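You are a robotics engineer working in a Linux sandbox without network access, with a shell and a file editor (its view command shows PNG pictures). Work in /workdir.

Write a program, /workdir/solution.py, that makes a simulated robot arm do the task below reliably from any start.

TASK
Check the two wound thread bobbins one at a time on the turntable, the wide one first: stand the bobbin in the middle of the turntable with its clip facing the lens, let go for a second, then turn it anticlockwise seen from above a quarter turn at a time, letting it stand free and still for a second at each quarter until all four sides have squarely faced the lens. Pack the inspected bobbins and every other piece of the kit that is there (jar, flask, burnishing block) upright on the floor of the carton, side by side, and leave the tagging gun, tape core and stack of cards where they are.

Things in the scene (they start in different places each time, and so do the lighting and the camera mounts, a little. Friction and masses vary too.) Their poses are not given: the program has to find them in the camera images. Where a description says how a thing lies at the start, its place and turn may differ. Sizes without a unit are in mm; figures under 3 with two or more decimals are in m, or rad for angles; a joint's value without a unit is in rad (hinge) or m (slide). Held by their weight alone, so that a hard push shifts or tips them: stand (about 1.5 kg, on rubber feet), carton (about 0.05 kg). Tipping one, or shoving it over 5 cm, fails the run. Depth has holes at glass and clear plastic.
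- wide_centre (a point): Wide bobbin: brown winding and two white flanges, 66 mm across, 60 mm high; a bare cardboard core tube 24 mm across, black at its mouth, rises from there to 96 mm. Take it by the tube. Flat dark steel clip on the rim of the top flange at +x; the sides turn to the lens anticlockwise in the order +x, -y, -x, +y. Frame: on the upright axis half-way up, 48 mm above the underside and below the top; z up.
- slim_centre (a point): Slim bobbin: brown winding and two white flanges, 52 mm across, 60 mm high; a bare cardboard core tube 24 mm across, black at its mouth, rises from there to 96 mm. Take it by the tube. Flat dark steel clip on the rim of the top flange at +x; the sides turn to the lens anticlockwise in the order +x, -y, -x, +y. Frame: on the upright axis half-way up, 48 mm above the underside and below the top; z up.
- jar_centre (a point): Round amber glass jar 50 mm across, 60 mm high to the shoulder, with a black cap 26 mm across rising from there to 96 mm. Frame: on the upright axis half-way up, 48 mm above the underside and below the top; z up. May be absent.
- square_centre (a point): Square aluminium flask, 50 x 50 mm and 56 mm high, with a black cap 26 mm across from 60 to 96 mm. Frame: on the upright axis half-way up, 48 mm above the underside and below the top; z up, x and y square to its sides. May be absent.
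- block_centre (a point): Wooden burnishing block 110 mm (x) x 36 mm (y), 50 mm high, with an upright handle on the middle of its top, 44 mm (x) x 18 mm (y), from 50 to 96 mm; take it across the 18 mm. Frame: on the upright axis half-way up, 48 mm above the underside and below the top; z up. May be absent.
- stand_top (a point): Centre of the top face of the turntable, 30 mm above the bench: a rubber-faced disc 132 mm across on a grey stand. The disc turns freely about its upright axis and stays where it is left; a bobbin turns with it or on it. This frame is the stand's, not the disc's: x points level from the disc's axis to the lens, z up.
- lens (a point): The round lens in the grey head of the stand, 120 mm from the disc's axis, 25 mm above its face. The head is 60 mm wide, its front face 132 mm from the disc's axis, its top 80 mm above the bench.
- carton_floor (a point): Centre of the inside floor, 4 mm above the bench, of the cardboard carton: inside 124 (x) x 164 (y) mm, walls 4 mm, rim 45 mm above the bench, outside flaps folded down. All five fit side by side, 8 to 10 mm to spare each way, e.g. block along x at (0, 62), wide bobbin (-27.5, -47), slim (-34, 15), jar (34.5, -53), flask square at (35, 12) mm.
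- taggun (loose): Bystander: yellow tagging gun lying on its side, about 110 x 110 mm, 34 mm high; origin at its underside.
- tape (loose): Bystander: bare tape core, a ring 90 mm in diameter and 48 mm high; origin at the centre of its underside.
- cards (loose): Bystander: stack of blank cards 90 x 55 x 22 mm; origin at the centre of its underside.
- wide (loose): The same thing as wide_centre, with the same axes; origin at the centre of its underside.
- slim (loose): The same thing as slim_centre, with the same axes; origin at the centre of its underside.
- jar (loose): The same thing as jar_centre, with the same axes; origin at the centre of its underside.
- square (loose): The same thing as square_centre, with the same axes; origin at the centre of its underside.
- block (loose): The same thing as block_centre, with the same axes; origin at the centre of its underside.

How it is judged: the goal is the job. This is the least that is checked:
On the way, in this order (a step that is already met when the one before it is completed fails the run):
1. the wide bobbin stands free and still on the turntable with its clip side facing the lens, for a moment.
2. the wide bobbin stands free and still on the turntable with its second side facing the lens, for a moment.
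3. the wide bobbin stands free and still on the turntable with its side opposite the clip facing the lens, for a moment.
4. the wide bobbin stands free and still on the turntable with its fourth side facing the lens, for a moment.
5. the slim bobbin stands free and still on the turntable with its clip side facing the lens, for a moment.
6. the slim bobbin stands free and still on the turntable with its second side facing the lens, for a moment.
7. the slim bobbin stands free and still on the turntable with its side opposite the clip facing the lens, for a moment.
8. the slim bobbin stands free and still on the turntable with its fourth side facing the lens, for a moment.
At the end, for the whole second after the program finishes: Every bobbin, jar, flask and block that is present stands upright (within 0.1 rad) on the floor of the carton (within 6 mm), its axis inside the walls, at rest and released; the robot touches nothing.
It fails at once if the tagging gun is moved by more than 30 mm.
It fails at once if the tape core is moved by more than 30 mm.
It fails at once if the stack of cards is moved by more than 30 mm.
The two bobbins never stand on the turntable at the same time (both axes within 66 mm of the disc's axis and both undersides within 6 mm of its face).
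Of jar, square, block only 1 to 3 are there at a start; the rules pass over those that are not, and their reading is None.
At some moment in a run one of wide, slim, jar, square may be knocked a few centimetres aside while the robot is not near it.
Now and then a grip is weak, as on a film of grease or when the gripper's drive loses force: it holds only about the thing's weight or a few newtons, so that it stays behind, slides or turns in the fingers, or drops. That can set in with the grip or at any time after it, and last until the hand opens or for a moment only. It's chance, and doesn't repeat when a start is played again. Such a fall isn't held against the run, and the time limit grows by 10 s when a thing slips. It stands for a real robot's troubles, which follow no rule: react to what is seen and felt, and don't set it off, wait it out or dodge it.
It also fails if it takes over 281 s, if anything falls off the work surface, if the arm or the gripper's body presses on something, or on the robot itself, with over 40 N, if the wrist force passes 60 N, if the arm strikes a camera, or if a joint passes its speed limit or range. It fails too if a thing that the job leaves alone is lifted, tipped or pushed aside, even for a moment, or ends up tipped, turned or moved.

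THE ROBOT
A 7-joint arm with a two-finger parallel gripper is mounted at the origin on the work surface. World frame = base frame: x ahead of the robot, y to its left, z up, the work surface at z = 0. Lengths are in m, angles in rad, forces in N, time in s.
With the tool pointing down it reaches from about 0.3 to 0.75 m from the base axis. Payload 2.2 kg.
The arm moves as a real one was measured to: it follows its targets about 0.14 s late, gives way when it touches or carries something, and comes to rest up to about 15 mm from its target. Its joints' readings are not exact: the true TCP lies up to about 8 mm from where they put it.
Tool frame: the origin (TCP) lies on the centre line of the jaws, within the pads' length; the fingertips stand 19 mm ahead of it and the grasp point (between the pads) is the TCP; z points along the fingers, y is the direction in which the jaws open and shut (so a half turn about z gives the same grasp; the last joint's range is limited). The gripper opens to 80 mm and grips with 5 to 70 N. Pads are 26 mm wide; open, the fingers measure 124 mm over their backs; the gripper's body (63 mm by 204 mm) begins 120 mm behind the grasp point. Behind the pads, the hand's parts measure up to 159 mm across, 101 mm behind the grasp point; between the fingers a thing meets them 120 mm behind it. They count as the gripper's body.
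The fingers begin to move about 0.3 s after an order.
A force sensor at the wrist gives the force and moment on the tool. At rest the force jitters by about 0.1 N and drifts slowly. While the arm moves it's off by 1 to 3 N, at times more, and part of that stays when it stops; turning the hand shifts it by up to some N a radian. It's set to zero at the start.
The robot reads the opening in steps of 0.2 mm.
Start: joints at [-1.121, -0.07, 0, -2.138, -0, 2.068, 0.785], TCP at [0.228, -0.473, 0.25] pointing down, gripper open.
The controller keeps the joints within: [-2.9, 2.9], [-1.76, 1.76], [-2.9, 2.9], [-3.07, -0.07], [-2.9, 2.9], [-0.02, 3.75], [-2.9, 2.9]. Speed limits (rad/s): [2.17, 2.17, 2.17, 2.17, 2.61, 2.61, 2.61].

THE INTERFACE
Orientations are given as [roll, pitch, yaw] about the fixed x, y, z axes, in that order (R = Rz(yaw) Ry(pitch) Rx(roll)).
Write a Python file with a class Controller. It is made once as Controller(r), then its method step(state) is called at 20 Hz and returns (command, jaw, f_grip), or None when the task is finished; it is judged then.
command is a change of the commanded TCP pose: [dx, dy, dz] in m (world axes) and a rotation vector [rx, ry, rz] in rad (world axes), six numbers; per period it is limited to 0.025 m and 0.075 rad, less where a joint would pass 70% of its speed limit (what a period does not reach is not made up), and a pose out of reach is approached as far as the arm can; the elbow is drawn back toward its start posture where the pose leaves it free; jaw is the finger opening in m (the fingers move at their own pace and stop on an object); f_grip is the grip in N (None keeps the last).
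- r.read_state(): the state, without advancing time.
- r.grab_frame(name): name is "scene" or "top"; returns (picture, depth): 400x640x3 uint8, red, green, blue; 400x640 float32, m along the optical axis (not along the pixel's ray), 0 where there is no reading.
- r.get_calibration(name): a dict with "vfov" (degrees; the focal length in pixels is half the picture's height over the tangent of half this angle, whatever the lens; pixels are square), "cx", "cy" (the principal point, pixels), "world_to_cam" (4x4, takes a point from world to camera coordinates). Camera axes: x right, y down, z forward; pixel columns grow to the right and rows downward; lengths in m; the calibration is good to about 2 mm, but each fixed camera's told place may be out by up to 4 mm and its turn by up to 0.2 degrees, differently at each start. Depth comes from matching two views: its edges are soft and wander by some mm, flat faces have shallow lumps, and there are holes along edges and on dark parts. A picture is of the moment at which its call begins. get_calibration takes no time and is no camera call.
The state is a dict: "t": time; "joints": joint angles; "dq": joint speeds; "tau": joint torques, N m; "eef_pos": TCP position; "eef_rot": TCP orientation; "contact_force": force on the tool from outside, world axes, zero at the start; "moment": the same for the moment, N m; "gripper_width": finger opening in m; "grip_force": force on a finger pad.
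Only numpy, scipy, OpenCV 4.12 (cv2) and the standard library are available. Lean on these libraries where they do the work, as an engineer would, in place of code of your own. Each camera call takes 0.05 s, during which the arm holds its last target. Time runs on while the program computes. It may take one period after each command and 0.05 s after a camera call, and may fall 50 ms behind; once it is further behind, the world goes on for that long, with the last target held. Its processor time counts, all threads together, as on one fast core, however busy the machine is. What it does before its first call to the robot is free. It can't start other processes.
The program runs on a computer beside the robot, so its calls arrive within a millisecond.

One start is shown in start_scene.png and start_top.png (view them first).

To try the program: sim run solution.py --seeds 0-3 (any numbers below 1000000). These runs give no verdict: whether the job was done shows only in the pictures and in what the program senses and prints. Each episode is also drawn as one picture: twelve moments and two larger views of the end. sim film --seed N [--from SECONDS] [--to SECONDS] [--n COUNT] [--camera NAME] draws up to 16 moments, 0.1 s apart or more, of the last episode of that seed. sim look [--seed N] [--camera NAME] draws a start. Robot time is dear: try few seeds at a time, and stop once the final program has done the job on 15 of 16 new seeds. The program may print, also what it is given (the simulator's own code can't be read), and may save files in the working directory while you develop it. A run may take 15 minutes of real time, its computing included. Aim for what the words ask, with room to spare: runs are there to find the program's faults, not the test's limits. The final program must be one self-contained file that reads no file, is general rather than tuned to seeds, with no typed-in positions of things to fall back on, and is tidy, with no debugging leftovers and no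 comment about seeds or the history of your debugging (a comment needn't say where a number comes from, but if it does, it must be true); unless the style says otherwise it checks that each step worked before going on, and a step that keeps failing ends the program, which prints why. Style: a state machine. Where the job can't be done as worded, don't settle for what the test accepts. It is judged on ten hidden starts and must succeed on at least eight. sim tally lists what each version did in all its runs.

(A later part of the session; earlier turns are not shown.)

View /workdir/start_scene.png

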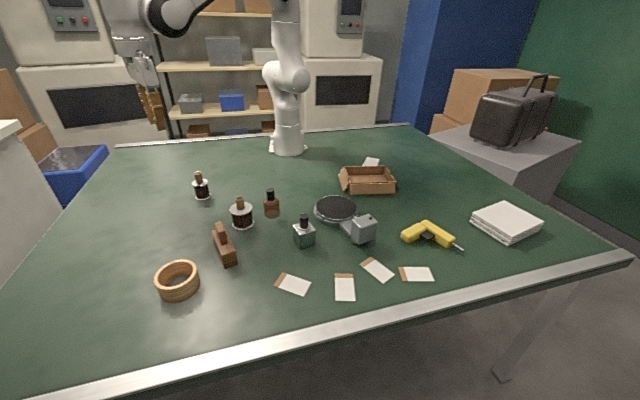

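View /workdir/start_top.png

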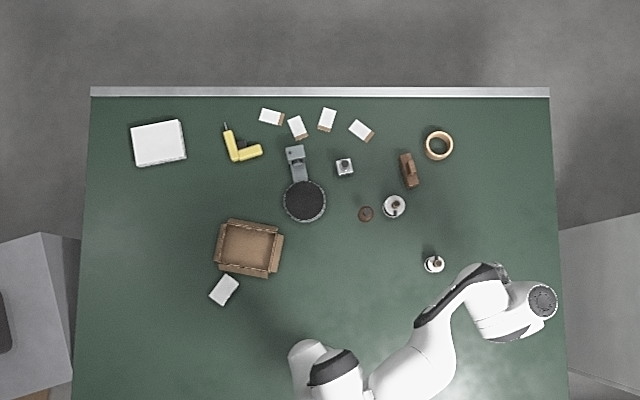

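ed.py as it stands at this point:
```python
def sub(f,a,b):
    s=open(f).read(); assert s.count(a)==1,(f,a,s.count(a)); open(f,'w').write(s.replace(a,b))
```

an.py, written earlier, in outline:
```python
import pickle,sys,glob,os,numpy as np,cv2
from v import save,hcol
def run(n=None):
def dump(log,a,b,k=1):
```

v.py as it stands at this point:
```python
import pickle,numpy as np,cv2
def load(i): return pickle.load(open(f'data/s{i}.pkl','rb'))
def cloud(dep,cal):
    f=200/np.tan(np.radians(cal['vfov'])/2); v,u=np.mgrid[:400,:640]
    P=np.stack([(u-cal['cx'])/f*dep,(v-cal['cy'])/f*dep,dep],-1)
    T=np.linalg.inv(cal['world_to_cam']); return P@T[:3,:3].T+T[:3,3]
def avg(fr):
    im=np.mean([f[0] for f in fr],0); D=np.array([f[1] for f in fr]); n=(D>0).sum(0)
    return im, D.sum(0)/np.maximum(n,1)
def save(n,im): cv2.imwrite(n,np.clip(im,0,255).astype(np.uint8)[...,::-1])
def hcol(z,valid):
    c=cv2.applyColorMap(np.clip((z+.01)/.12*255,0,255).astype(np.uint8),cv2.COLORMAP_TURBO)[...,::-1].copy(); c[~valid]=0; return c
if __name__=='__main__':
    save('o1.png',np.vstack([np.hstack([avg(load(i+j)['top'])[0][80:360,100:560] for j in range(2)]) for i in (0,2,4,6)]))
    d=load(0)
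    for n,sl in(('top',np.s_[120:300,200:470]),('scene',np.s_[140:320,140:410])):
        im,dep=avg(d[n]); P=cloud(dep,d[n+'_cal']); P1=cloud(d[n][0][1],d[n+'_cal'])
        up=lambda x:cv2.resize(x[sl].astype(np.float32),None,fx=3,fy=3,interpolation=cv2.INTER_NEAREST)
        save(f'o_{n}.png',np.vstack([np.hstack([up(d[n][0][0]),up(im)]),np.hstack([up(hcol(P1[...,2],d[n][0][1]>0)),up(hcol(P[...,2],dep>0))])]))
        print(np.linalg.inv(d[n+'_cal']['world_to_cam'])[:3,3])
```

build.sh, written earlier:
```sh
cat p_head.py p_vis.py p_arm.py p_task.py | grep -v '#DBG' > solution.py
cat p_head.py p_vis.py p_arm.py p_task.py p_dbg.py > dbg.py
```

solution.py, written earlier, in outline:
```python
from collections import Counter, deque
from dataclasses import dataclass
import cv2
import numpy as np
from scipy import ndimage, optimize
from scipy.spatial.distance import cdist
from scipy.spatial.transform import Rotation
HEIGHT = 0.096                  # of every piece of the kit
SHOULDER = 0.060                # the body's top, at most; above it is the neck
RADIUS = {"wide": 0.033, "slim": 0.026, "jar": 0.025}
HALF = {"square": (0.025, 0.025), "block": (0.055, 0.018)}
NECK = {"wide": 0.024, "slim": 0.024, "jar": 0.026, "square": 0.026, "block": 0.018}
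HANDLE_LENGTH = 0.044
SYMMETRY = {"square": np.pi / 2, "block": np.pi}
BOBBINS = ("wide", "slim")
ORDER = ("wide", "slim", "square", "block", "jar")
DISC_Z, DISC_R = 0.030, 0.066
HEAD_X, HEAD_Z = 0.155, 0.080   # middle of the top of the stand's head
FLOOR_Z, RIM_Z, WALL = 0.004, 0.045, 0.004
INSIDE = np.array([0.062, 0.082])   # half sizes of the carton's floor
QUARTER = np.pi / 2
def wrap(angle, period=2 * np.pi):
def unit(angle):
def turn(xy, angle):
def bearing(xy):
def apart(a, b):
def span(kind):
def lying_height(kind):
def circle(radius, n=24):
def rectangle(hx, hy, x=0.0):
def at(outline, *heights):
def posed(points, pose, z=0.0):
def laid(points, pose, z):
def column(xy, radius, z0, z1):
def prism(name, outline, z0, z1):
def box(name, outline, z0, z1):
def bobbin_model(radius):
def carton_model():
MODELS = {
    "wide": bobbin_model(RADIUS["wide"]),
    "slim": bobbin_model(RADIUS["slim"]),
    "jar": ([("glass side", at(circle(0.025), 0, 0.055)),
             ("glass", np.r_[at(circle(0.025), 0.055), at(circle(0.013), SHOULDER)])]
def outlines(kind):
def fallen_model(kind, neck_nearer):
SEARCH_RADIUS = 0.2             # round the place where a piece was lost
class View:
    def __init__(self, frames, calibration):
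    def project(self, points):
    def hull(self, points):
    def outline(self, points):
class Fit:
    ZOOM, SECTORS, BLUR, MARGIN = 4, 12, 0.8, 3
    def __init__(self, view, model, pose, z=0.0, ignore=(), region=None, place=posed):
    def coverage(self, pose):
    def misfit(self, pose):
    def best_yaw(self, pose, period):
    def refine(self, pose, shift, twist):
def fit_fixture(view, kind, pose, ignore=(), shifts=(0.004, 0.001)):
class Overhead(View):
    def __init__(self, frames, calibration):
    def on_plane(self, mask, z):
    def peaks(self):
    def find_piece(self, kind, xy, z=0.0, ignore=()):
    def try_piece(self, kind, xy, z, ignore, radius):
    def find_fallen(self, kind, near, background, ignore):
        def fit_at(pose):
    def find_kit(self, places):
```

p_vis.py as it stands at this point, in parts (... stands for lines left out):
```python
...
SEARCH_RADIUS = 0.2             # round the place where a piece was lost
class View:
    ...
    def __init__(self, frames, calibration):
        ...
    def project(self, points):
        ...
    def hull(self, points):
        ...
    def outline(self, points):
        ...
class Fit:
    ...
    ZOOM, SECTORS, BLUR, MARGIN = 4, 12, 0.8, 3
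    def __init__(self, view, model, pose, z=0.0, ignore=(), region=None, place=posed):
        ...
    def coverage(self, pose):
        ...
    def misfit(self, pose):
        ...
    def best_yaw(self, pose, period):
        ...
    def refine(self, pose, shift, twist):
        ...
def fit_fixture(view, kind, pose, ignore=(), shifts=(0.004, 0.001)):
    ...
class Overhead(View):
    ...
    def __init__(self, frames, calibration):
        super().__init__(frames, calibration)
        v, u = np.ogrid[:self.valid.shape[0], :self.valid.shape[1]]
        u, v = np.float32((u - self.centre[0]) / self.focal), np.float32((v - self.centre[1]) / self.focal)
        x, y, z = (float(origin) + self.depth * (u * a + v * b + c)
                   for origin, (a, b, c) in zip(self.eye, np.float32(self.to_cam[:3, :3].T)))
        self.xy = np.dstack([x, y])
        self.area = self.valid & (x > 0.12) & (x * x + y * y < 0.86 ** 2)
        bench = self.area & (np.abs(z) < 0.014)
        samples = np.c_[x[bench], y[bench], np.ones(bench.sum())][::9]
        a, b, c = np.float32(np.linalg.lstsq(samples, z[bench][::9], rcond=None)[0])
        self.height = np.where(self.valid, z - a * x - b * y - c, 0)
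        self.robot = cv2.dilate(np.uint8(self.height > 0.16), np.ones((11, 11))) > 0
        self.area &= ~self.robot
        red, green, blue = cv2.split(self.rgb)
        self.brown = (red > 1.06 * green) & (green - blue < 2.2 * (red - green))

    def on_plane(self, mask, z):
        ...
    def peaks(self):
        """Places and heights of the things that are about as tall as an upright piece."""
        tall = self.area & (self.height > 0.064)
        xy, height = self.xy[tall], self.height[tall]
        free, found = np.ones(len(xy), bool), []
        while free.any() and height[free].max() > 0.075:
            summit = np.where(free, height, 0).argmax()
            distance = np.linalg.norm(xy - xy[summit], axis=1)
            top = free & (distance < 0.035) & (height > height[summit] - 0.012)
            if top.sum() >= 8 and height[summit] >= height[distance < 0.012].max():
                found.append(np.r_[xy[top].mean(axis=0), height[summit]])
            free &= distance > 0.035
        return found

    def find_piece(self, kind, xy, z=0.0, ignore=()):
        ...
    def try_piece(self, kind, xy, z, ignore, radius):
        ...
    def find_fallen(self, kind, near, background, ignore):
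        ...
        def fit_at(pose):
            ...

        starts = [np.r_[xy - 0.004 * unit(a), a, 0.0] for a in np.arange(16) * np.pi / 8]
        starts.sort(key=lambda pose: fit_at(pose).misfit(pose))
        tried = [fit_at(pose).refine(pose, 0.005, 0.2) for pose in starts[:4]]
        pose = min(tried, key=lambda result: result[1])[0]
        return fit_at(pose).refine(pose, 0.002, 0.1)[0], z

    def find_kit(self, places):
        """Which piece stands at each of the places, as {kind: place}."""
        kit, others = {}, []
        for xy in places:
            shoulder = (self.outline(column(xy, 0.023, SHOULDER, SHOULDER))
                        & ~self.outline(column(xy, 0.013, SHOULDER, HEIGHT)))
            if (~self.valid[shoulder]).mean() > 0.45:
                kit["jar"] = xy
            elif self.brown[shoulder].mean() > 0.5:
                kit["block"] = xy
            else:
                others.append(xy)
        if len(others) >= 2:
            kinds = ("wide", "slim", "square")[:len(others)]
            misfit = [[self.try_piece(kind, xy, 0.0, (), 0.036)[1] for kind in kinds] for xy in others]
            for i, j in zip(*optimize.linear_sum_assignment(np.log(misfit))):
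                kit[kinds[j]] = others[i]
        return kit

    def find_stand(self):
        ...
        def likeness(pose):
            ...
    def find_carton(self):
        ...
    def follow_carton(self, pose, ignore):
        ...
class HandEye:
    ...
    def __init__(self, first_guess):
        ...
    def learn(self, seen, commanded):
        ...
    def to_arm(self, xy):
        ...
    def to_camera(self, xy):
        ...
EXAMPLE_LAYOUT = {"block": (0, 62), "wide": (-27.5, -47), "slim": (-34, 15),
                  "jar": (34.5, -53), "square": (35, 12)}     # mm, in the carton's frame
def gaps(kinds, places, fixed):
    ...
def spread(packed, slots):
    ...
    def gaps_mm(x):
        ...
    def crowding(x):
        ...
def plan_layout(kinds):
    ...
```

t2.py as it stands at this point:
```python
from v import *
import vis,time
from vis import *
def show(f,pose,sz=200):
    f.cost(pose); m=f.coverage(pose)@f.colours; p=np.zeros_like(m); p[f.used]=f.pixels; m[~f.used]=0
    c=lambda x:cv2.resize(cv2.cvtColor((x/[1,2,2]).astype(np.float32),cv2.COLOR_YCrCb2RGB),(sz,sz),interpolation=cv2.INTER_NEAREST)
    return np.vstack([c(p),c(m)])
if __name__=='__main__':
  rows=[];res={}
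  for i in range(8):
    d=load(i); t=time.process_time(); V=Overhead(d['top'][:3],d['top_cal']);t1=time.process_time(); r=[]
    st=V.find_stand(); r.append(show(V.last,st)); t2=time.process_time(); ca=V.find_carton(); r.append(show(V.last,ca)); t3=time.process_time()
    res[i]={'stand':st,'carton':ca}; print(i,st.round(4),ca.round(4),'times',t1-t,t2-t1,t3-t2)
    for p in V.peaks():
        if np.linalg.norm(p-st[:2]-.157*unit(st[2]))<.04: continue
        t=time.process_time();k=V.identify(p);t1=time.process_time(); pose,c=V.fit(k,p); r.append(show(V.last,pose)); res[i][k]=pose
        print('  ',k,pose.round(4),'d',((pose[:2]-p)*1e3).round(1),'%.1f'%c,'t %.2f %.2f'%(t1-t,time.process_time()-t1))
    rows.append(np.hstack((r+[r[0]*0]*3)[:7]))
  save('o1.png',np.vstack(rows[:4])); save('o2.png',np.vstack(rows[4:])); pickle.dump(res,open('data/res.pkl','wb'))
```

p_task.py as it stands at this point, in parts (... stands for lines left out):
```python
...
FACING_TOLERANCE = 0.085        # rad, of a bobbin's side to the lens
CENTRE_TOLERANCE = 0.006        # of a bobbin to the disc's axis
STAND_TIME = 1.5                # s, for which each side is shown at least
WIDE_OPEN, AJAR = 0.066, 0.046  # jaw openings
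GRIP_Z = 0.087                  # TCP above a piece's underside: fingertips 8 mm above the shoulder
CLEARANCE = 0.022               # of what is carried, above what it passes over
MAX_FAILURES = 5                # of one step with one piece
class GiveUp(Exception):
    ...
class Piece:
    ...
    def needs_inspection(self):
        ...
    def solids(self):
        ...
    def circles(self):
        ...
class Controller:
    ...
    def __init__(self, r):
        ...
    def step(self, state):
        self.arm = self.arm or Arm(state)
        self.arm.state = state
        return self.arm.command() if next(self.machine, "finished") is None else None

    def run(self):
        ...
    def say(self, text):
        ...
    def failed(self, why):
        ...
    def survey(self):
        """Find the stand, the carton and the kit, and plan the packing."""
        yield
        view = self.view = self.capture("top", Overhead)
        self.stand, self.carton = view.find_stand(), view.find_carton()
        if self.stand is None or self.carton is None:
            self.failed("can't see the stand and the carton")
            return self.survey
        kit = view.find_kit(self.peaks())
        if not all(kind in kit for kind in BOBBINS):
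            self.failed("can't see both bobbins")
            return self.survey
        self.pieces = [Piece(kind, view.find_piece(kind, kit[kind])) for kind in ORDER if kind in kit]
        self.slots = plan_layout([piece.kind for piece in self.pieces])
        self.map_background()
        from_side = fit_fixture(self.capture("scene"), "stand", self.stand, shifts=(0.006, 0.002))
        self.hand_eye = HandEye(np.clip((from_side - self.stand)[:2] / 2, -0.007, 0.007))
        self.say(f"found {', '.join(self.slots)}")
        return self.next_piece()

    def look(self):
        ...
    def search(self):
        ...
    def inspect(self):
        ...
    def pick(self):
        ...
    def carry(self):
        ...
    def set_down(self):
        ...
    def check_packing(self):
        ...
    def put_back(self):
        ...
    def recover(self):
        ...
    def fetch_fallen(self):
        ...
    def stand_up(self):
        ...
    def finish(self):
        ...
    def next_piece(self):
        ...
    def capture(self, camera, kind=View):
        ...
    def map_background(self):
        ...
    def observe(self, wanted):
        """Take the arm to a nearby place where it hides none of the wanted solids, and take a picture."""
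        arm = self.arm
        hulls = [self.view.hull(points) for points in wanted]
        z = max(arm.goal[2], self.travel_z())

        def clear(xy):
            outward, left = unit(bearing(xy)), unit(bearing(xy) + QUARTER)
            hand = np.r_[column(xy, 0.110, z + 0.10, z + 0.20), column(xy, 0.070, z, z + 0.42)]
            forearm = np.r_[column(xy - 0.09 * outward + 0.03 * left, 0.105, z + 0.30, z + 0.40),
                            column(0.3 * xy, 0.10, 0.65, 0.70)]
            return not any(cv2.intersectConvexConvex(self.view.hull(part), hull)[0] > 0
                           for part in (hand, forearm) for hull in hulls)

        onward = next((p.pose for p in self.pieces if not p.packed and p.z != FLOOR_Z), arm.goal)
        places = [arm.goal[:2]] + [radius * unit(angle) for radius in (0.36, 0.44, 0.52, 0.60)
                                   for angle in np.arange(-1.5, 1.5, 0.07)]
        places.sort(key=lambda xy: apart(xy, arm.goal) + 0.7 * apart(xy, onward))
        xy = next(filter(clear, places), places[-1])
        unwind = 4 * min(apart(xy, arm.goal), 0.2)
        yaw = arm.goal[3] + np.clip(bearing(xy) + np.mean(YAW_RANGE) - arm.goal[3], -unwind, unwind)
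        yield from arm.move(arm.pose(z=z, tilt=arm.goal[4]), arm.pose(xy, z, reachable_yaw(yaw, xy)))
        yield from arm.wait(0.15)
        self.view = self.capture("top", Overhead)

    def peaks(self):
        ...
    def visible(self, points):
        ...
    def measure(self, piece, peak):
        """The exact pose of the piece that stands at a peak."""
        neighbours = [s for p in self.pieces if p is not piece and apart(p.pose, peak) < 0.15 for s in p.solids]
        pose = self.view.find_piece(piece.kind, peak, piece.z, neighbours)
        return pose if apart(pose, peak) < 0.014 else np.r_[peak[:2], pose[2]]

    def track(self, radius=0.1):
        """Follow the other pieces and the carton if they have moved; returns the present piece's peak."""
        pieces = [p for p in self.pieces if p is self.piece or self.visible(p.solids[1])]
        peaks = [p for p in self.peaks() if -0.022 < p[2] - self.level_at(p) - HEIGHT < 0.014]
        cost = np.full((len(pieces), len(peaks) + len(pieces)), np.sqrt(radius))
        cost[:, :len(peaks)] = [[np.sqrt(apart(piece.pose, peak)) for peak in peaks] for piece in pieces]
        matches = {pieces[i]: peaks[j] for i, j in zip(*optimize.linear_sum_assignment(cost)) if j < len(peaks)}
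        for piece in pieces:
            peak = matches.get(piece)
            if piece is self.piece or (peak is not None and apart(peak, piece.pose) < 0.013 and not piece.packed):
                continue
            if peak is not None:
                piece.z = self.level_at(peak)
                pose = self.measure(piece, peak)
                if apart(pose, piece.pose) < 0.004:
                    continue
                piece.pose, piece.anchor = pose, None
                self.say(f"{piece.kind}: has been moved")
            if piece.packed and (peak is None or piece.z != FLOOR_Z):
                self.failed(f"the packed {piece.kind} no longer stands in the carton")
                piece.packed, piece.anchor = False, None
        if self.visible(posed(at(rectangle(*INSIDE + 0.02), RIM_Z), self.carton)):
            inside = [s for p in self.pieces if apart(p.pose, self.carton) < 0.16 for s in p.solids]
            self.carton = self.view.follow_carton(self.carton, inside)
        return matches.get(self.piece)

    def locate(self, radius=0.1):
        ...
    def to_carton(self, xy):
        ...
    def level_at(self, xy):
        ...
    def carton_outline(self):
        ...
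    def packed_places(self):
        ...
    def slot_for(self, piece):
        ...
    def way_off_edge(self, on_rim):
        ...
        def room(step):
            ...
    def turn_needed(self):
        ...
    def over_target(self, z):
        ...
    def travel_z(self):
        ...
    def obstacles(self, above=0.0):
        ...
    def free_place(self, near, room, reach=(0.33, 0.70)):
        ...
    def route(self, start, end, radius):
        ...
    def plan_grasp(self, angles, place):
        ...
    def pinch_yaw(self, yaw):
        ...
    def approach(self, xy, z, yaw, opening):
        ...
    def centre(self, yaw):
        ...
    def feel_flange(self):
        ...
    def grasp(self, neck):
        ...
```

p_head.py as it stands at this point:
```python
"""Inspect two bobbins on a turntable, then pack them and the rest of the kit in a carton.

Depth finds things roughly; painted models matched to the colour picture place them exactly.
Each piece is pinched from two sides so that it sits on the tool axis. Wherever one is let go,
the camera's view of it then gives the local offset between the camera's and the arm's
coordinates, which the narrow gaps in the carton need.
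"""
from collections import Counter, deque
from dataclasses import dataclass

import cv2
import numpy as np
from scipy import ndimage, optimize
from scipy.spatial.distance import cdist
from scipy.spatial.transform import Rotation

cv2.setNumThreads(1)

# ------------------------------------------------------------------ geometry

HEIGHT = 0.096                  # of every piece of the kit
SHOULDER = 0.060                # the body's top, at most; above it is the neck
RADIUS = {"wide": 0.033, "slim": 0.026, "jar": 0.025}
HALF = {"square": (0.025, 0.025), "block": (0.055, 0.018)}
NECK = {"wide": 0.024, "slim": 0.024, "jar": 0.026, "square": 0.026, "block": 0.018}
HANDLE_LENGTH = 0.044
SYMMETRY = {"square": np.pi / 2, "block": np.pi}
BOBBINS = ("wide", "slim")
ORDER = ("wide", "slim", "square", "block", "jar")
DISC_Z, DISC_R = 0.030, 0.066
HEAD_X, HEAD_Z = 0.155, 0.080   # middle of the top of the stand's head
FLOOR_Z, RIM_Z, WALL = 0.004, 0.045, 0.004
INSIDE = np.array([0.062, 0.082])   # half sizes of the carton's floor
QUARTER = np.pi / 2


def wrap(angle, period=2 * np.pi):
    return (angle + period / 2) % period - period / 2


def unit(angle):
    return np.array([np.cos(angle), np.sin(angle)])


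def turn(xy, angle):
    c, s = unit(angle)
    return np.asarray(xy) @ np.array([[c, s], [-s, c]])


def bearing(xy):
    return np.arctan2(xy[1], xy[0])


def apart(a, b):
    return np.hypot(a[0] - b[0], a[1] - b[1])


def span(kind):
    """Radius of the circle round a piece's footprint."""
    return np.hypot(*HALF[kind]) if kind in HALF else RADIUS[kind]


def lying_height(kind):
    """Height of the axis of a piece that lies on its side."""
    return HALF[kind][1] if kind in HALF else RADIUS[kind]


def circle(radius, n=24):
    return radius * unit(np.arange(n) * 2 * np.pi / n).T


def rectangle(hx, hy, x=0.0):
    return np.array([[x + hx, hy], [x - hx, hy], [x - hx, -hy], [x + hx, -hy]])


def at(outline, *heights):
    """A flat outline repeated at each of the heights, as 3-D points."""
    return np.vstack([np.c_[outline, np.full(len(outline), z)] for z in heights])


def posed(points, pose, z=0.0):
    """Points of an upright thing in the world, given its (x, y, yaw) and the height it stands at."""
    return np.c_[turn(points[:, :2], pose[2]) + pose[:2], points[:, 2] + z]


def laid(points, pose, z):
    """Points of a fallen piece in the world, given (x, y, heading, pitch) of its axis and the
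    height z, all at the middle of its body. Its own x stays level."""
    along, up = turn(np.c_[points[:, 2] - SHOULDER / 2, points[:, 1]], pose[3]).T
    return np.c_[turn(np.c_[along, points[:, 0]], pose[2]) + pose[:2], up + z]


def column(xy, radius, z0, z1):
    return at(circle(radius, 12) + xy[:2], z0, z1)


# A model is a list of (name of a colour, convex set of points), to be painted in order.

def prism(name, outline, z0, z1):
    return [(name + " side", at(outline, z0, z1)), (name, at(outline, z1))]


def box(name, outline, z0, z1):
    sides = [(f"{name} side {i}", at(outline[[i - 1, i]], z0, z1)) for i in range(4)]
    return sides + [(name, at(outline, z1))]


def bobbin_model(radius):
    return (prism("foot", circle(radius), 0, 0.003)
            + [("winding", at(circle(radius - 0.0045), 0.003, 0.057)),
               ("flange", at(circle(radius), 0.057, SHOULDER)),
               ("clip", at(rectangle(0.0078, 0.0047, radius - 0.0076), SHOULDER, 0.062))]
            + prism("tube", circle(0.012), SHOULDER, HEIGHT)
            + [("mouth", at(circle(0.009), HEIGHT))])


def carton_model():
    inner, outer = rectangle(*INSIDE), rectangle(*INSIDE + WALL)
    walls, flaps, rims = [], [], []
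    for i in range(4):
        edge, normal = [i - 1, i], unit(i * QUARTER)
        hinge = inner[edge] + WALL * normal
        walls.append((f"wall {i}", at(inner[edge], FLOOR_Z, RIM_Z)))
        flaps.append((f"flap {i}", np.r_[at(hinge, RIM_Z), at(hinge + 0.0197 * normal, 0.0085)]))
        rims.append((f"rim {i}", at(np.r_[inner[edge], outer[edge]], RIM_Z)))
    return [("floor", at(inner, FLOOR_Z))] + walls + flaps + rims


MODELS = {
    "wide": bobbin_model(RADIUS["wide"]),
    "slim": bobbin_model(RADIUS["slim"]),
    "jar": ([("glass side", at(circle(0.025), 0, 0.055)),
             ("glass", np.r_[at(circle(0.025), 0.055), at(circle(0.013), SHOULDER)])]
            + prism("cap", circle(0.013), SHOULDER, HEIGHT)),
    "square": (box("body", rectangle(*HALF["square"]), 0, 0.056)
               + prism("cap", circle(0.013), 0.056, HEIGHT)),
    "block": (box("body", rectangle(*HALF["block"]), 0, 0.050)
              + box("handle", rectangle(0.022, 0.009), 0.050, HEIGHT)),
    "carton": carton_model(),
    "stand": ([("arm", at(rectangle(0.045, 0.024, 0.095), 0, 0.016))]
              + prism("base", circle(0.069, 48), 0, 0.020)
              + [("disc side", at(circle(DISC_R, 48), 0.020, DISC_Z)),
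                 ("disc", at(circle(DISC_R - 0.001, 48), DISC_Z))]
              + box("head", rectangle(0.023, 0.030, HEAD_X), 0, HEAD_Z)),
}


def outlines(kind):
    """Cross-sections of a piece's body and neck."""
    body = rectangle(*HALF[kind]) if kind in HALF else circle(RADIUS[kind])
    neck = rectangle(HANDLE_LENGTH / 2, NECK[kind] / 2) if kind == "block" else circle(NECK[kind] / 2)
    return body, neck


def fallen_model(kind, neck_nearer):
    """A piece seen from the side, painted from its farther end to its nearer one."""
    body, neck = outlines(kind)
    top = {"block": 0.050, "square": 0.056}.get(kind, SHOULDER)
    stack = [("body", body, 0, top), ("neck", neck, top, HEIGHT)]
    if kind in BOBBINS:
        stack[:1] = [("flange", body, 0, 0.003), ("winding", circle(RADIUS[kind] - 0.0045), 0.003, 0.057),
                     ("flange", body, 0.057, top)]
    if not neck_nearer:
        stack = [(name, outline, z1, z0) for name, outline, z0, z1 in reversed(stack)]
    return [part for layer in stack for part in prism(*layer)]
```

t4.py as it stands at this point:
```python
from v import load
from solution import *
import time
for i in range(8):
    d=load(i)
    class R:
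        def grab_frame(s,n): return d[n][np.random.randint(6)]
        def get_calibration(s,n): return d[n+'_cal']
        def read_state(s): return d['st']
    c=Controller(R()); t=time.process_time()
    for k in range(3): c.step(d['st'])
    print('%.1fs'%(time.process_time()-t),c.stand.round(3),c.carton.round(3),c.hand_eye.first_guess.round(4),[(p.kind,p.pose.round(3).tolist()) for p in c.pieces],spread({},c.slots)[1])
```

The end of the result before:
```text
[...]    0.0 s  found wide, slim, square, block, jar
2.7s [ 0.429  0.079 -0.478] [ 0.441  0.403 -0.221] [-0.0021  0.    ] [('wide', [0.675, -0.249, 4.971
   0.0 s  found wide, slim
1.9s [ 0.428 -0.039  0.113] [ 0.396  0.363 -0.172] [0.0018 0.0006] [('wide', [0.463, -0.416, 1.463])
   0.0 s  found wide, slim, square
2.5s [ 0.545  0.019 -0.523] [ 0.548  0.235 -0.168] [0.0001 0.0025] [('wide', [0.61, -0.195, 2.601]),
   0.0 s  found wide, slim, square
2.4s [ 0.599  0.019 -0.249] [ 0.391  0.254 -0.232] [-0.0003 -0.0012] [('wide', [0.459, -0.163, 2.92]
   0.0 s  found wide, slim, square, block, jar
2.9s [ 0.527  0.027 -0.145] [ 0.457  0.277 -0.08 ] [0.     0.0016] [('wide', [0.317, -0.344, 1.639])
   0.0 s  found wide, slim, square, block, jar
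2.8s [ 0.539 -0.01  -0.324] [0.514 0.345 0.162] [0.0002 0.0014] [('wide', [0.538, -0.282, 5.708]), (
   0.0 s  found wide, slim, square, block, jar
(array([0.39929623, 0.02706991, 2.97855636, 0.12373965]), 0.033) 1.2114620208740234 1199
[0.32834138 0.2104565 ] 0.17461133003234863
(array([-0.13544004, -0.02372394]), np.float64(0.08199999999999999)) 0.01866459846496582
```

```bash
cd /workdir; python3 - <<'E'
from ed import sub
sub('p_vis.py','''        self.height = np.where(self.valid, z - a * x - b * y - c, 0)
        self.robot = cv2.dilate(np.uint8(self.height > 0.16), np.ones((11, 11))) > 0
        self.area &= ~self.robot
''','''        height = np.where(self.valid, z - a * x - b * y - c, 0)
        self.robot = cv2.dilate(np.uint8(height > 0.16), np.ones((11, 11))) > 0
        self.area &= ~self.robot
        total, weight = (cv2.GaussianBlur(np.float32(layer), (0, 0), 1.0) for layer in (height, self.valid))
        self.height = np.where(self.valid, total / np.maximum(weight, 0.01), 0)
''')
sub('p_vis.py','''        tall = self.area & (self.height > 0.064)''','''        tall = self.area & (self.height > 0.055)''')
sub('p_vis.py','''height[free].max() > 0.075:''','''height[free].max() > 0.069:''')
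sub('p_vis.py','''top.sum() >= 8 and height[summit] >= height[distance < 0.012].max()''','''top.sum() >= 6 and height[summit] >= height[distance < 0.012].max()''')
E
sh build.sh; cat > t5.py <<'E'
from an import *
from v import load
from solution import *
import collections
H=collections.defaultdict(list);D=collections.defaultdict(list);M=collections.defaultdict(list)
res=pickle.load(open('data/res.pkl','rb'))
def chk(V,items,stand,tag):
    pk=V.peaks(); used=set()
    for k,p,z in items+[('head',stand[:2]+.155*unit(stand[2]),0)]:
        if V.robot[V.outline(column(p,.03,0,.1))].any(): used|={i for i in range(len(pk)) if apart(pk[i],p)<.04}; continue
        i=min(range(len(pk)),key=lambda i:apart(pk[i],p))
        if apart(pk[i],p)>.03: print('miss',tag,k); continue
        used.add(i); kk=k+('_c' if z==.004 else ''); H[kk].append(pk[i][2]-z); D[kk].append(apart(pk[i],p))
    for i in set(range(len(pk)))-used: print('extra',tag,pk[i].round(3))
for i in range(8):
    d=load(i)
    for j in range(5): chk(Overhead(d['top'][j:j+2],d['top_cal']),[(k,p,0) for k,p in res[i].items() if k in ORDER],res[i]['stand'],i)
for n in sys.argv[1:]:
    log,fr,ev=run(n)
    for t,e in ev:
        if isinstance(e,tuple):
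            f=fr[e[1]]; chk(Overhead([f[2:4]],f[4]),[(k,p,z) for k,p,z,_ in e[5] if k!='square' or z>0],e[3],(n,round(t))) if t>0 else 0
for k in H: print(k,len(H[k]),np.percentile(H[k],[0,5,50,100]).round(3),np.percentile(D[k],[50,95,100]).round(4))
E
OMP_NUM_THREADS=1 python3 t5.py 25059 24844 24847 | awk '/^extra \(/{n++; if(n%8) next} {print}'
```

```text
extra ('25059', 63) [ 0.574 -0.099  0.093]
extra ('25059', 128) [ 0.574 -0.1    0.095]
extra ('24844', 32) [ 0.502 -0.167  0.089]
extra ('24844', 92) [ 0.498 -0.126  0.084]
extra ('24847', 18) [ 0.663 -0.274  0.088]
extra ('24847', 85) [ 0.664 -0.275  0.083]
jar 72 [0.087 0.088 0.091 0.1  ] [0.0043 0.0073 0.0093]
wide 63 [0.08  0.082 0.087 0.094] [0.0034 0.0051 0.0074]
square 35 [0.082 0.084 0.087 0.095] [0.0039 0.0067 0.0073]
block 47 [0.077 0.078 0.083 0.09 ] [0.0045 0.0093 0.0106]
slim 87 [0.079 0.082 0.086 0.096] [0.0039 0.008  0.0089]
head 102 [0.075 0.077 0.083 0.09 ] [0.0065 0.0101 0.0118]
wide_c 30 [0.086 0.086 0.09  0.095] [0.002  0.0056 0.0058]
slim_c 16 [0.084 0.085 0.087 0.089] [0.0053 0.0104 0.0119]
square_c 10 [0.084 0.085 0.091 0.093] [0.0051 0.007  0.0073]
block_c 4 [0.09  0.09  0.093 0.094] [0.009  0.0111 0.0114]
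jar_c 2 [0.091 0.091 0.092 0.094] [0.0085 0.0089 0.0089]
```

```bash
cd /workdir; python3 - <<'E'
from ed import sub
sub('p_vis.py','''    def find_kit(self, places):''','''    def shoulder(self, xy, z=0.0):
        """Mask of the top of the body of any piece that stands at xy."""
        return (self.outline(column(xy, 0.023, z + SHOULDER, z + SHOULDER))
                & ~self.outline(column(xy, 0.013, z + SHOULDER, z + HEIGHT)))

    def could_stand(self, kind, peak, z):
        """Whether the peak can be this piece, upright at height z."""
        if not 0.069 < peak[2] - z < 0.110:
            return False
        # The wide bobbin is almost that tall on its side, but then shows its dark winding.
        return kind != "wide" or np.median(self.rgb[self.shoulder(peak, z)]) > 110

    def find_kit(self, places):''')
sub('p_vis.py','''            shoulder = (self.outline(column(xy, 0.023, SHOULDER, SHOULDER))
                        & ~self.outline(column(xy, 0.013, SHOULDER, HEIGHT)))
''','''            shoulder = self.shoulder(xy)
''')
sub('p_task.py','''        peaks = [p for p in self.peaks() if -0.022 < p[2] - self.level_at(p) - HEIGHT < 0.014]
''','''        peaks = self.peaks()
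''')
sub('p_task.py','''        cost[:, :len(peaks)] = [[np.sqrt(apart(piece.pose, peak)) for peak in peaks] for piece in pieces]
''','''        for (i, piece), (j, peak) in product(enumerate(pieces), enumerate(peaks)):
            possible = self.view.could_stand(piece.kind, peak, self.level_at(peak))
            cost[i, j] = np.sqrt(apart(piece.pose, peak)) if possible else 10.0
''')
sub('p_head.py','from dataclasses import dataclass\n','from dataclasses import dataclass\nfrom itertools import product\n')
sub('p_task.py','apart(pose, peak) < 0.014','apart(pose, peak) < 0.018')
sub('p_task.py','''        yield
        view = self.view = self.capture''','''        arm = self.arm
        aside = min(-1.4 - bearing(arm.goal), 0.0)      # clear of the top camera's view of the bench
        yield from arm.move(arm.pose(turn(arm.goal[:2], aside), yaw=arm.goal[3] + 0.5))
        yield from arm.wait(0.15)
        view = self.view = self.capture''')
sub('t4.py','range(3): c.step(d[\'st\'])','range(60):\n        c.step(d[\'st\'])\n        if c.hand_eye: break')
E
sh build.sh; OMP_NUM_THREADS=1 python3 t4.py | grep found; time sim run dbg.py --seeds 0,1,6
```

```text
   0.0 s  found wide, slim, square, block, jar
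   0.0 s  found wide, slim, block, jar
   0.0 s  found wide, slim, square, block, jar
   0.0 s  found wide, slim, square
   0.0 s  found wide, slim, square, jar
   0.0 s  found wide, slim, square
   0.0 s  found wide, slim, square, block, jar
   0.0 s  found wide, slim, square, block, jar
seed 0: ran (238.87 s, 2.52 s of it while the program computed)
  peaks (forces smoothed over 0.04 s; joint_speed as a share of its limit): {'wrist_N': 12.07, 'joint_speed': 0.73}
  printed:
       0.9 s  found wide, slim, square, block, jar
      10.2 s    z_error 5.4
      19.0 s    loc wide True z0.03 d [-2.9 -2. ] -4.9deg off [-2.2  0.2] oa 5.7 yaw 0.09 dz -0.6
      19.0 s  wide: side 1 is not yet squarely before the lens
      25.4 s    loc wide True z0.03 d [-2.1  1.4] 2.5deg off [-1.4  0.1] oa -0.7 yaw 0.94 dz -1.1
      25.7 s  wide: side 1 shown, -2.5 deg and 2.5 mm off
      33.7 s    loc wide True z0.03 d [-1.  -1.9] 1.2deg off [-0.9  0.8] oa -1.2 yaw 2.68 dz 0.6
      33.9 s  wide: side 2 shown, -1.2 deg and 2.1 mm off
      42.0 s    loc wide True z0.03 d [-0.  -1.6] 1.9deg off [-1.4  0.6] oa -0.2 yaw 3.30 dz 0.1
      42.2 s  wide: side 3 shown, -1.9 deg and 1.6 mm off
      50.4 s    loc wide False z0.03 d [0. 0.] 0.0deg off [-1.3 -0.7] oa -0.3 yaw 3.29 dz -1.0
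      50.4 s  wide: not found standing
      51.4 s    loc wide True z0.0 d [-153.3 -130.5] 9.4deg
      52.3 s    loc wide True z0.0 d [-4.6  3.7] 19.8deg
      68.2 s    loc wide True z0.03 d [-4.1  0.4] 149.4deg off [ 3.2 -0.6] oa -0.9 yaw -0.41 dz -0.3
      68.2 s  wide: side 4 is not yet squarely before the lens
      77.6 s    loc wide True z0.03 d [-5.4 -1.2] 28.0deg off [6.7 2.8] oa -0.6 yaw -1.76 dz -2.0
      77.6 s  wide: side 4 is not yet squarely before the lens
      84.7 s    loc wide True z0.03 d [-2.1 -1.5] -4.6deg off [2.  2.6] oa 1.3 yaw -1.44 dz -2.2
      84.7 s  wide: side 4 shown, +4.6 deg and 2.6 mm off
      94.3 s    loc wide True z0.004 d [ 4.5 -1.1] -12.2deg off [-4.1  1.4] oa 0.9 yaw -0.65 dz -3.0 carton [540.6 259.7 109.3]
      94.5 s    gap -0.9 of 2.6
      94.5 s  wide: moving it up to make room
     102.5 s    loc wide True z0.004 d [1.8 1.2] 0.3deg off [-2.1  0.3] oa -0.1 yaw 0.10 dz -2.1 carton [540.6 259.8 109.5]
     102.7 s    gap 2.0 of 2.6
     102.7 s  wide: packed
     103.5 s    loc slim False z0.0 d [0. 0.] 0.0deg
     103.5 s  slim: not found standing
     104.6 s    loc slim False z0.0 d [0. 0.] 0.0deg
     104.6 s  slim: has toppled; standing it up
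     104.6 s    fallen [ 0.409  0.028  2.952 -0.068] 0.034
     123.1 s    loc slim True z0.0 d [-3.1 -6. ] -103.5deg
     136.4 s    loc slim True z0.03 d [ 4.5 -0.9] -10.8deg off [-3.6  1.2] oa -0.2 yaw -0.42 dz 3.0
     136.4 s  slim: side 1 is not yet squarely before the lens
     143.3 s    loc slim True z0.03 d [-1.4 -0. ] -0.5deg off [-0.7  1.7] oa 0.3 yaw 0.44 dz -1.6
     143.5 s  slim: side 1 shown, +0.5 deg and 1.4 mm off
     152.1 s    loc slim True z0.03 d [ 4.7 -4.9] 9.2deg off [-4.6  3.9] oa -1.9 yaw 2.73 dz -0.5
     152.1 s  slim: side 2 is not yet squarely before the lens
     159.3 s    loc slim True z0.03 d [-1.9  3.1] 2.6deg off [-1.6 -0.5] oa -0.1 yaw 1.89 dz -1.7
     159.5 s  slim: side 2 shown, -2.6 deg and 3.6 mm off
     168.2 s    loc slim True z0.03 d [-0.7 -3.2] -9.5deg off [0.4 2.5] oa -1.5 yaw 2.68 dz -0.9
     168.2 s  slim: side 3 is not yet squarely before the lens
     175.3 s    loc slim True z0.03 d [ 0.8 -5. ] -7.7deg off [-4.3  6.7] oa 0.8 yaw 2.22 dz -1.5
     175.3 s  slim: side 3 is not yet squarely before the lens
     182.8 s    loc slim True z0.03 d [-4.5 -2.6] -8.4deg off [0.7 3.5] oa 2.7 yaw 1.58 dz -1.3
     182.8 s  slim: side 3 is not yet squarely before the lens
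     190.4 s    loc slim True z0.03 d [0.3 0.6] 12.4deg off [-3.5  0.9] oa 1.5 yaw 1.30 dz -1.0
     190.4 s  slim: side 3 is not yet squarely before the lens
     198.0 s    loc slim True z0.03 d [ 4.1 -0.9] 1.5deg off [-6.8  2.4] oa 1.5 yaw 0.93 dz 0.1
     198.3 s  slim: side 3 shown, -1.5 deg and 4.2 mm off
     207.5 s    loc slim True z0.03 d [ 2.2 -6.6] -15.3deg off [-4.4  6.2] oa 1.5 yaw 2.70 dz -0.4
     207.5 s  slim: side 4 is not yet squarely before the lens
     214.1 s    loc slim True z0.03 d [-11.1  -0. ] 35.0deg off [ 7.3 -1.2] oa 0.9 yaw 2.17 dz -3.3
     214.1 s  slim: side 4 is not yet squarely before the lens
     222.3 s    loc slim True z0.03 d [10.7 -5.9] -33.6deg off [-9.2  4.1] oa 0.9 yaw 0.69 dz -2.8
     222.3 s  slim: side 4 is not yet squarely before the lens
     230.4 s    loc slim True z0.03 d [-7.8 -5.8] 21.5deg off [6.2 7.3] oa -1.4 yaw 0.99 dz -0.7
     230.4 s  slim: side 4 is not yet squarely before the lens
     237.2 s    loc slim True z0.03 d [ 7.6 -2.6] -16.3deg off [-6.9  2.3] oa 0.1 yaw 0.02 dz -4.4
     237.2 s  slim: side 4 is not yet squarely before the lens
     237.2 s  giving up: slim: side 4 is not yet squarely before the lens (5 times)
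    /workdir/data/run_26961_20807.pkl guess [-6.4 -1.5]
seed 1: ran (171.62 s, 1.48 s of it while the program computed)
  peaks (forces smoothed over 0.04 s; joint_speed as a share of its limit): {'wrist_N': 10.05, 'joint_speed': 0.71}
  printed:
       0.9 s  found wide, slim, block, jar
       9.7 s    z_error 5.9
      18.5 s    loc wide True z0.03 d [-2.8  1.4] 1.1deg off [ 5.7 -6.7] oa 5.6 yaw 0.61 dz -0.2
      18.7 s  wide: side 1 shown, -1.1 deg and 3.2 mm off
      27.5 s  wide: side 2 is not yet squarely before the lens
      39.2 s    loc wide True z0.03 d [-4.1 -0.8] 1.3deg off [ 6.5 -6. ] oa -0.5 yaw 0.66 dz 1.0
      39.4 s  wide: side 2 shown, -1.3 deg and 4.1 mm off
      48.1 s  slim: has been moved
      48.1 s    loc wide True z0.03 d [-0.2 -1.9] 2.0deg off [ 6.7 -6.2] oa -1.2 yaw 2.70 dz -1.1
      48.1 s  wide: side 3 shown, -2.0 deg and 1.9 mm off
      57.0 s    loc wide True z0.03 d [-1.3 -2. ] 1.0deg off [ 6.4 -6.3] oa -0.6 yaw 3.29 dz -1.3
      57.0 s  wide: side 4 shown, -1.0 deg and 2.4 mm off
      66.2 s    loc wide True z0.004 d [ 0.4 -0.8] 3.5deg off [ 6.1 -6.4] oa -0.4 yaw 2.50 dz -2.2 carton [588.6 206.3 -46.4]
      66.4 s    gap 4.2 of 4.7
      66.4 s  wide: packed
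      74.9 s  slim: the grip weakened
      78.2 s    loc slim True z0.0 d [0.1 3.2] -0.1deg
      93.0 s    loc slim True z0.03 d [-0.6 -0.4] -0.2deg off [ 7.1 -6.3] oa 0.5 yaw 0.41 dz 1.5
      93.2 s  slim: side 1 shown, +0.2 deg and 0.7 mm off
     102.0 s    loc slim True z0.03 d [-2.6 -2.1] 0.9deg off [ 6.8 -6.1] oa -1.4 yaw 2.72 dz -1.5
     102.0 s  slim: side 2 shown, -0.9 deg and 3.3 mm off
     111.0 s    loc slim True z0.03 d [ 0.8 -2.7] 2.8deg off [ 7. -6.] oa -0.2 yaw 3.30 dz -1.7
     111.2 s  slim: side 3 shown, -2.8 deg and 2.8 mm off
     120.1 s    loc slim True z0.03 d [-0.7 -2.1] -0.9deg off [ 6.2 -6.1] oa 0.5 yaw 3.27 dz -1.9
     120.1 s  slim: side 4 shown, +0.9 deg and 2.2 mm off
     128.4 s  slim: caught on the way into the carton
     131.0 s  slim: caught on the way into the carton
     133.6 s  slim: caught on the way into the carton
     136.2 s  slim: caught on the way into the carton
     142.7 s    loc slim True z0.004 d [ 3.3 -8.1] 6.1deg off [ 5.7 -5.7] oa 1.1 yaw 2.50 dz -2.0 carton [588.7 206.3 -46.4]
     142.9 s    gap 4.3 of 4.2
     142.9 s  slim: packed
     159.9 s  block: caught on the way into the carton
     162.5 s  block: caught on the way into the carton
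     165.1 s  block: caught on the way into the carton
     167.7 s  block: caught on the way into the carton
     170.2 s  block: caught on the way into the carton
     170.2 s  giving up: block: caught on the way into the carton (5 times)
    /workdir/data/run_26800_20805.pkl guess [ 1.8 -5.5]
seed 6: ran (221.2 s, 2.85 s of it while the program computed)
  peaks (forces smoothed over 0.04 s; joint_speed as a share of its limit): {'wrist_N': 11.97, 'joint_speed': 0.73}
  printed:
       0.9 s  found wide, slim, square, block, jar
       8.6 s    z_error 2.6
      17.2 s    loc wide True z0.03 d [-3.1 -2.6] -0.0deg off [3.7 4.4] oa 0.8 yaw -0.79 dz 1.2
      17.5 s  wide: side 1 shown, +0.0 deg and 4.1 mm off
      25.5 s    loc wide False z0.03 d [0. 0.] 0.0deg off [4.3 5.1] oa -0.2 yaw 1.52 dz -1.3
      25.5 s  wide: not found standing
      26.4 s    loc wide False z0.03 d [0. 0.] 0.0deg
      26.4 s  wide: has toppled; standing it up
      26.4 s    fallen [0.56  0.187 1.402 0.148] 0.033
      45.5 s    loc wide True z0.0 d [-7.9  2.3] 75.5deg
      61.2 s    loc wide True z0.03 d [ 0.  -3.9] -1.7deg off [2.8 5.6] oa 1.5 yaw 2.23 dz -0.4
      61.5 s  wide: side 2 shown, +1.7 deg and 3.9 mm off
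      69.8 s    loc wide True z0.03 d [-0.5  0.3] -0.3deg off [3.2 5.2] oa -0.5 yaw 3.20 dz -4.3
      70.0 s  wide: side 3 shown, +0.3 deg and 0.6 mm off
      79.2 s    loc wide True z0.03 d [0.8 0.8] 1.4deg off [3.8 4.9] oa 3.7 yaw 3.33 dz -1.3
      79.2 s  wide: side 4 shown, -1.4 deg and 1.1 mm off
      89.9 s    loc wide True z0.004 d [ 1.  -0.3] -0.8deg off [3.2 5.4] oa 1.2 yaw 2.50 dz -2.6 carton [457.3 276.8 -80.9]
      90.1 s    gap 0.7 of 2.6
      90.1 s  wide: moving it up to make room
      98.0 s    loc wide True z0.004 d [ 1.4 -2.2] 1.3deg off [3.1 5.2] oa 0.0 yaw 1.75 dz -2.4 carton [457.5 276.7 -80.6]
      98.2 s    gap 2.0 of 2.6
      98.2 s  wide: packed
     117.5 s    loc slim True z0.03 d [-0.8 -2. ] 0.3deg off [4.3 5.5] oa 0.5 yaw -0.06 dz -1.0
     117.8 s  slim: side 1 shown, -0.3 deg and 2.2 mm off
     127.2 s    loc slim True z0.03 d [-1.4 -1.4] -1.1deg off [4.9 6.5] oa 1.4 yaw 2.12 dz -1.6
     127.5 s  slim: side 2 shown, +1.1 deg and 2.0 mm off
     136.7 s    loc slim True z0.03 d [ 2.3 -1.4] 0.8deg off [3.2 6.4] oa 4.8 yaw 3.04 dz -1.9
     136.9 s  slim: side 3 shown, -0.8 deg and 2.7 mm off
     146.3 s    loc slim True z0.03 d [ 2.2 -0.2] -1.5deg off [3.1 5. ] oa 6.5 yaw 3.31 dz -1.5
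     146.3 s  slim: side 4 shown, +1.5 deg and 2.3 mm off
     159.4 s    loc slim True z0.004 d [ 1.1 -0.5] 3.1deg off [2.9 5.7] oa 3.3 yaw 2.50 dz -2.4 carton [457.8 276.4 -79.7]
     159.6 s    gap 2.2 of 2.2
     159.6 s  slim: packed
     180.3 s    loc square True z0.004 d [ 0.8 -4.3] -1.4deg off [3.5 8.2] oa 0.4 yaw -0.75 dz -0.4 carton [457.7 276.3 -80.8]
     180.6 s    gap 1.7 of 2.2
     180.6 s  square: packed
     200.4 s    loc block True z0.004 d [-0.1 10.4] 0.5deg off [ 4.1 -5.5] oa 3.2 yaw -0.08 dz -2.0 carton [457.7 276.4 -78.7]
     200.8 s    gap 2.0 of 2.2
     200.8 s  block: packed
     218.8 s    loc jar True z0.004 d [2.  0.1] 0.0deg off [2.  5.3] oa 0.0 yaw -0.95 dz 1.1 carton [457.7 276.5 -77.9]
     219.1 s  jar: packed
     219.4 s  done
    /workdir/data/run_26912_20804.pkl guess [-0.   1.7]
seed 0 drawn, picture: /workdir/pics/film_17_0.png
seed 1 drawn, picture: /workdir/pics/film_17_1.png
seed 6 drawn, picture: /workdir/pics/film_17_6.png
3 run

real	10m26.999s
user	0m0.094s
sys	0m0.018s
```

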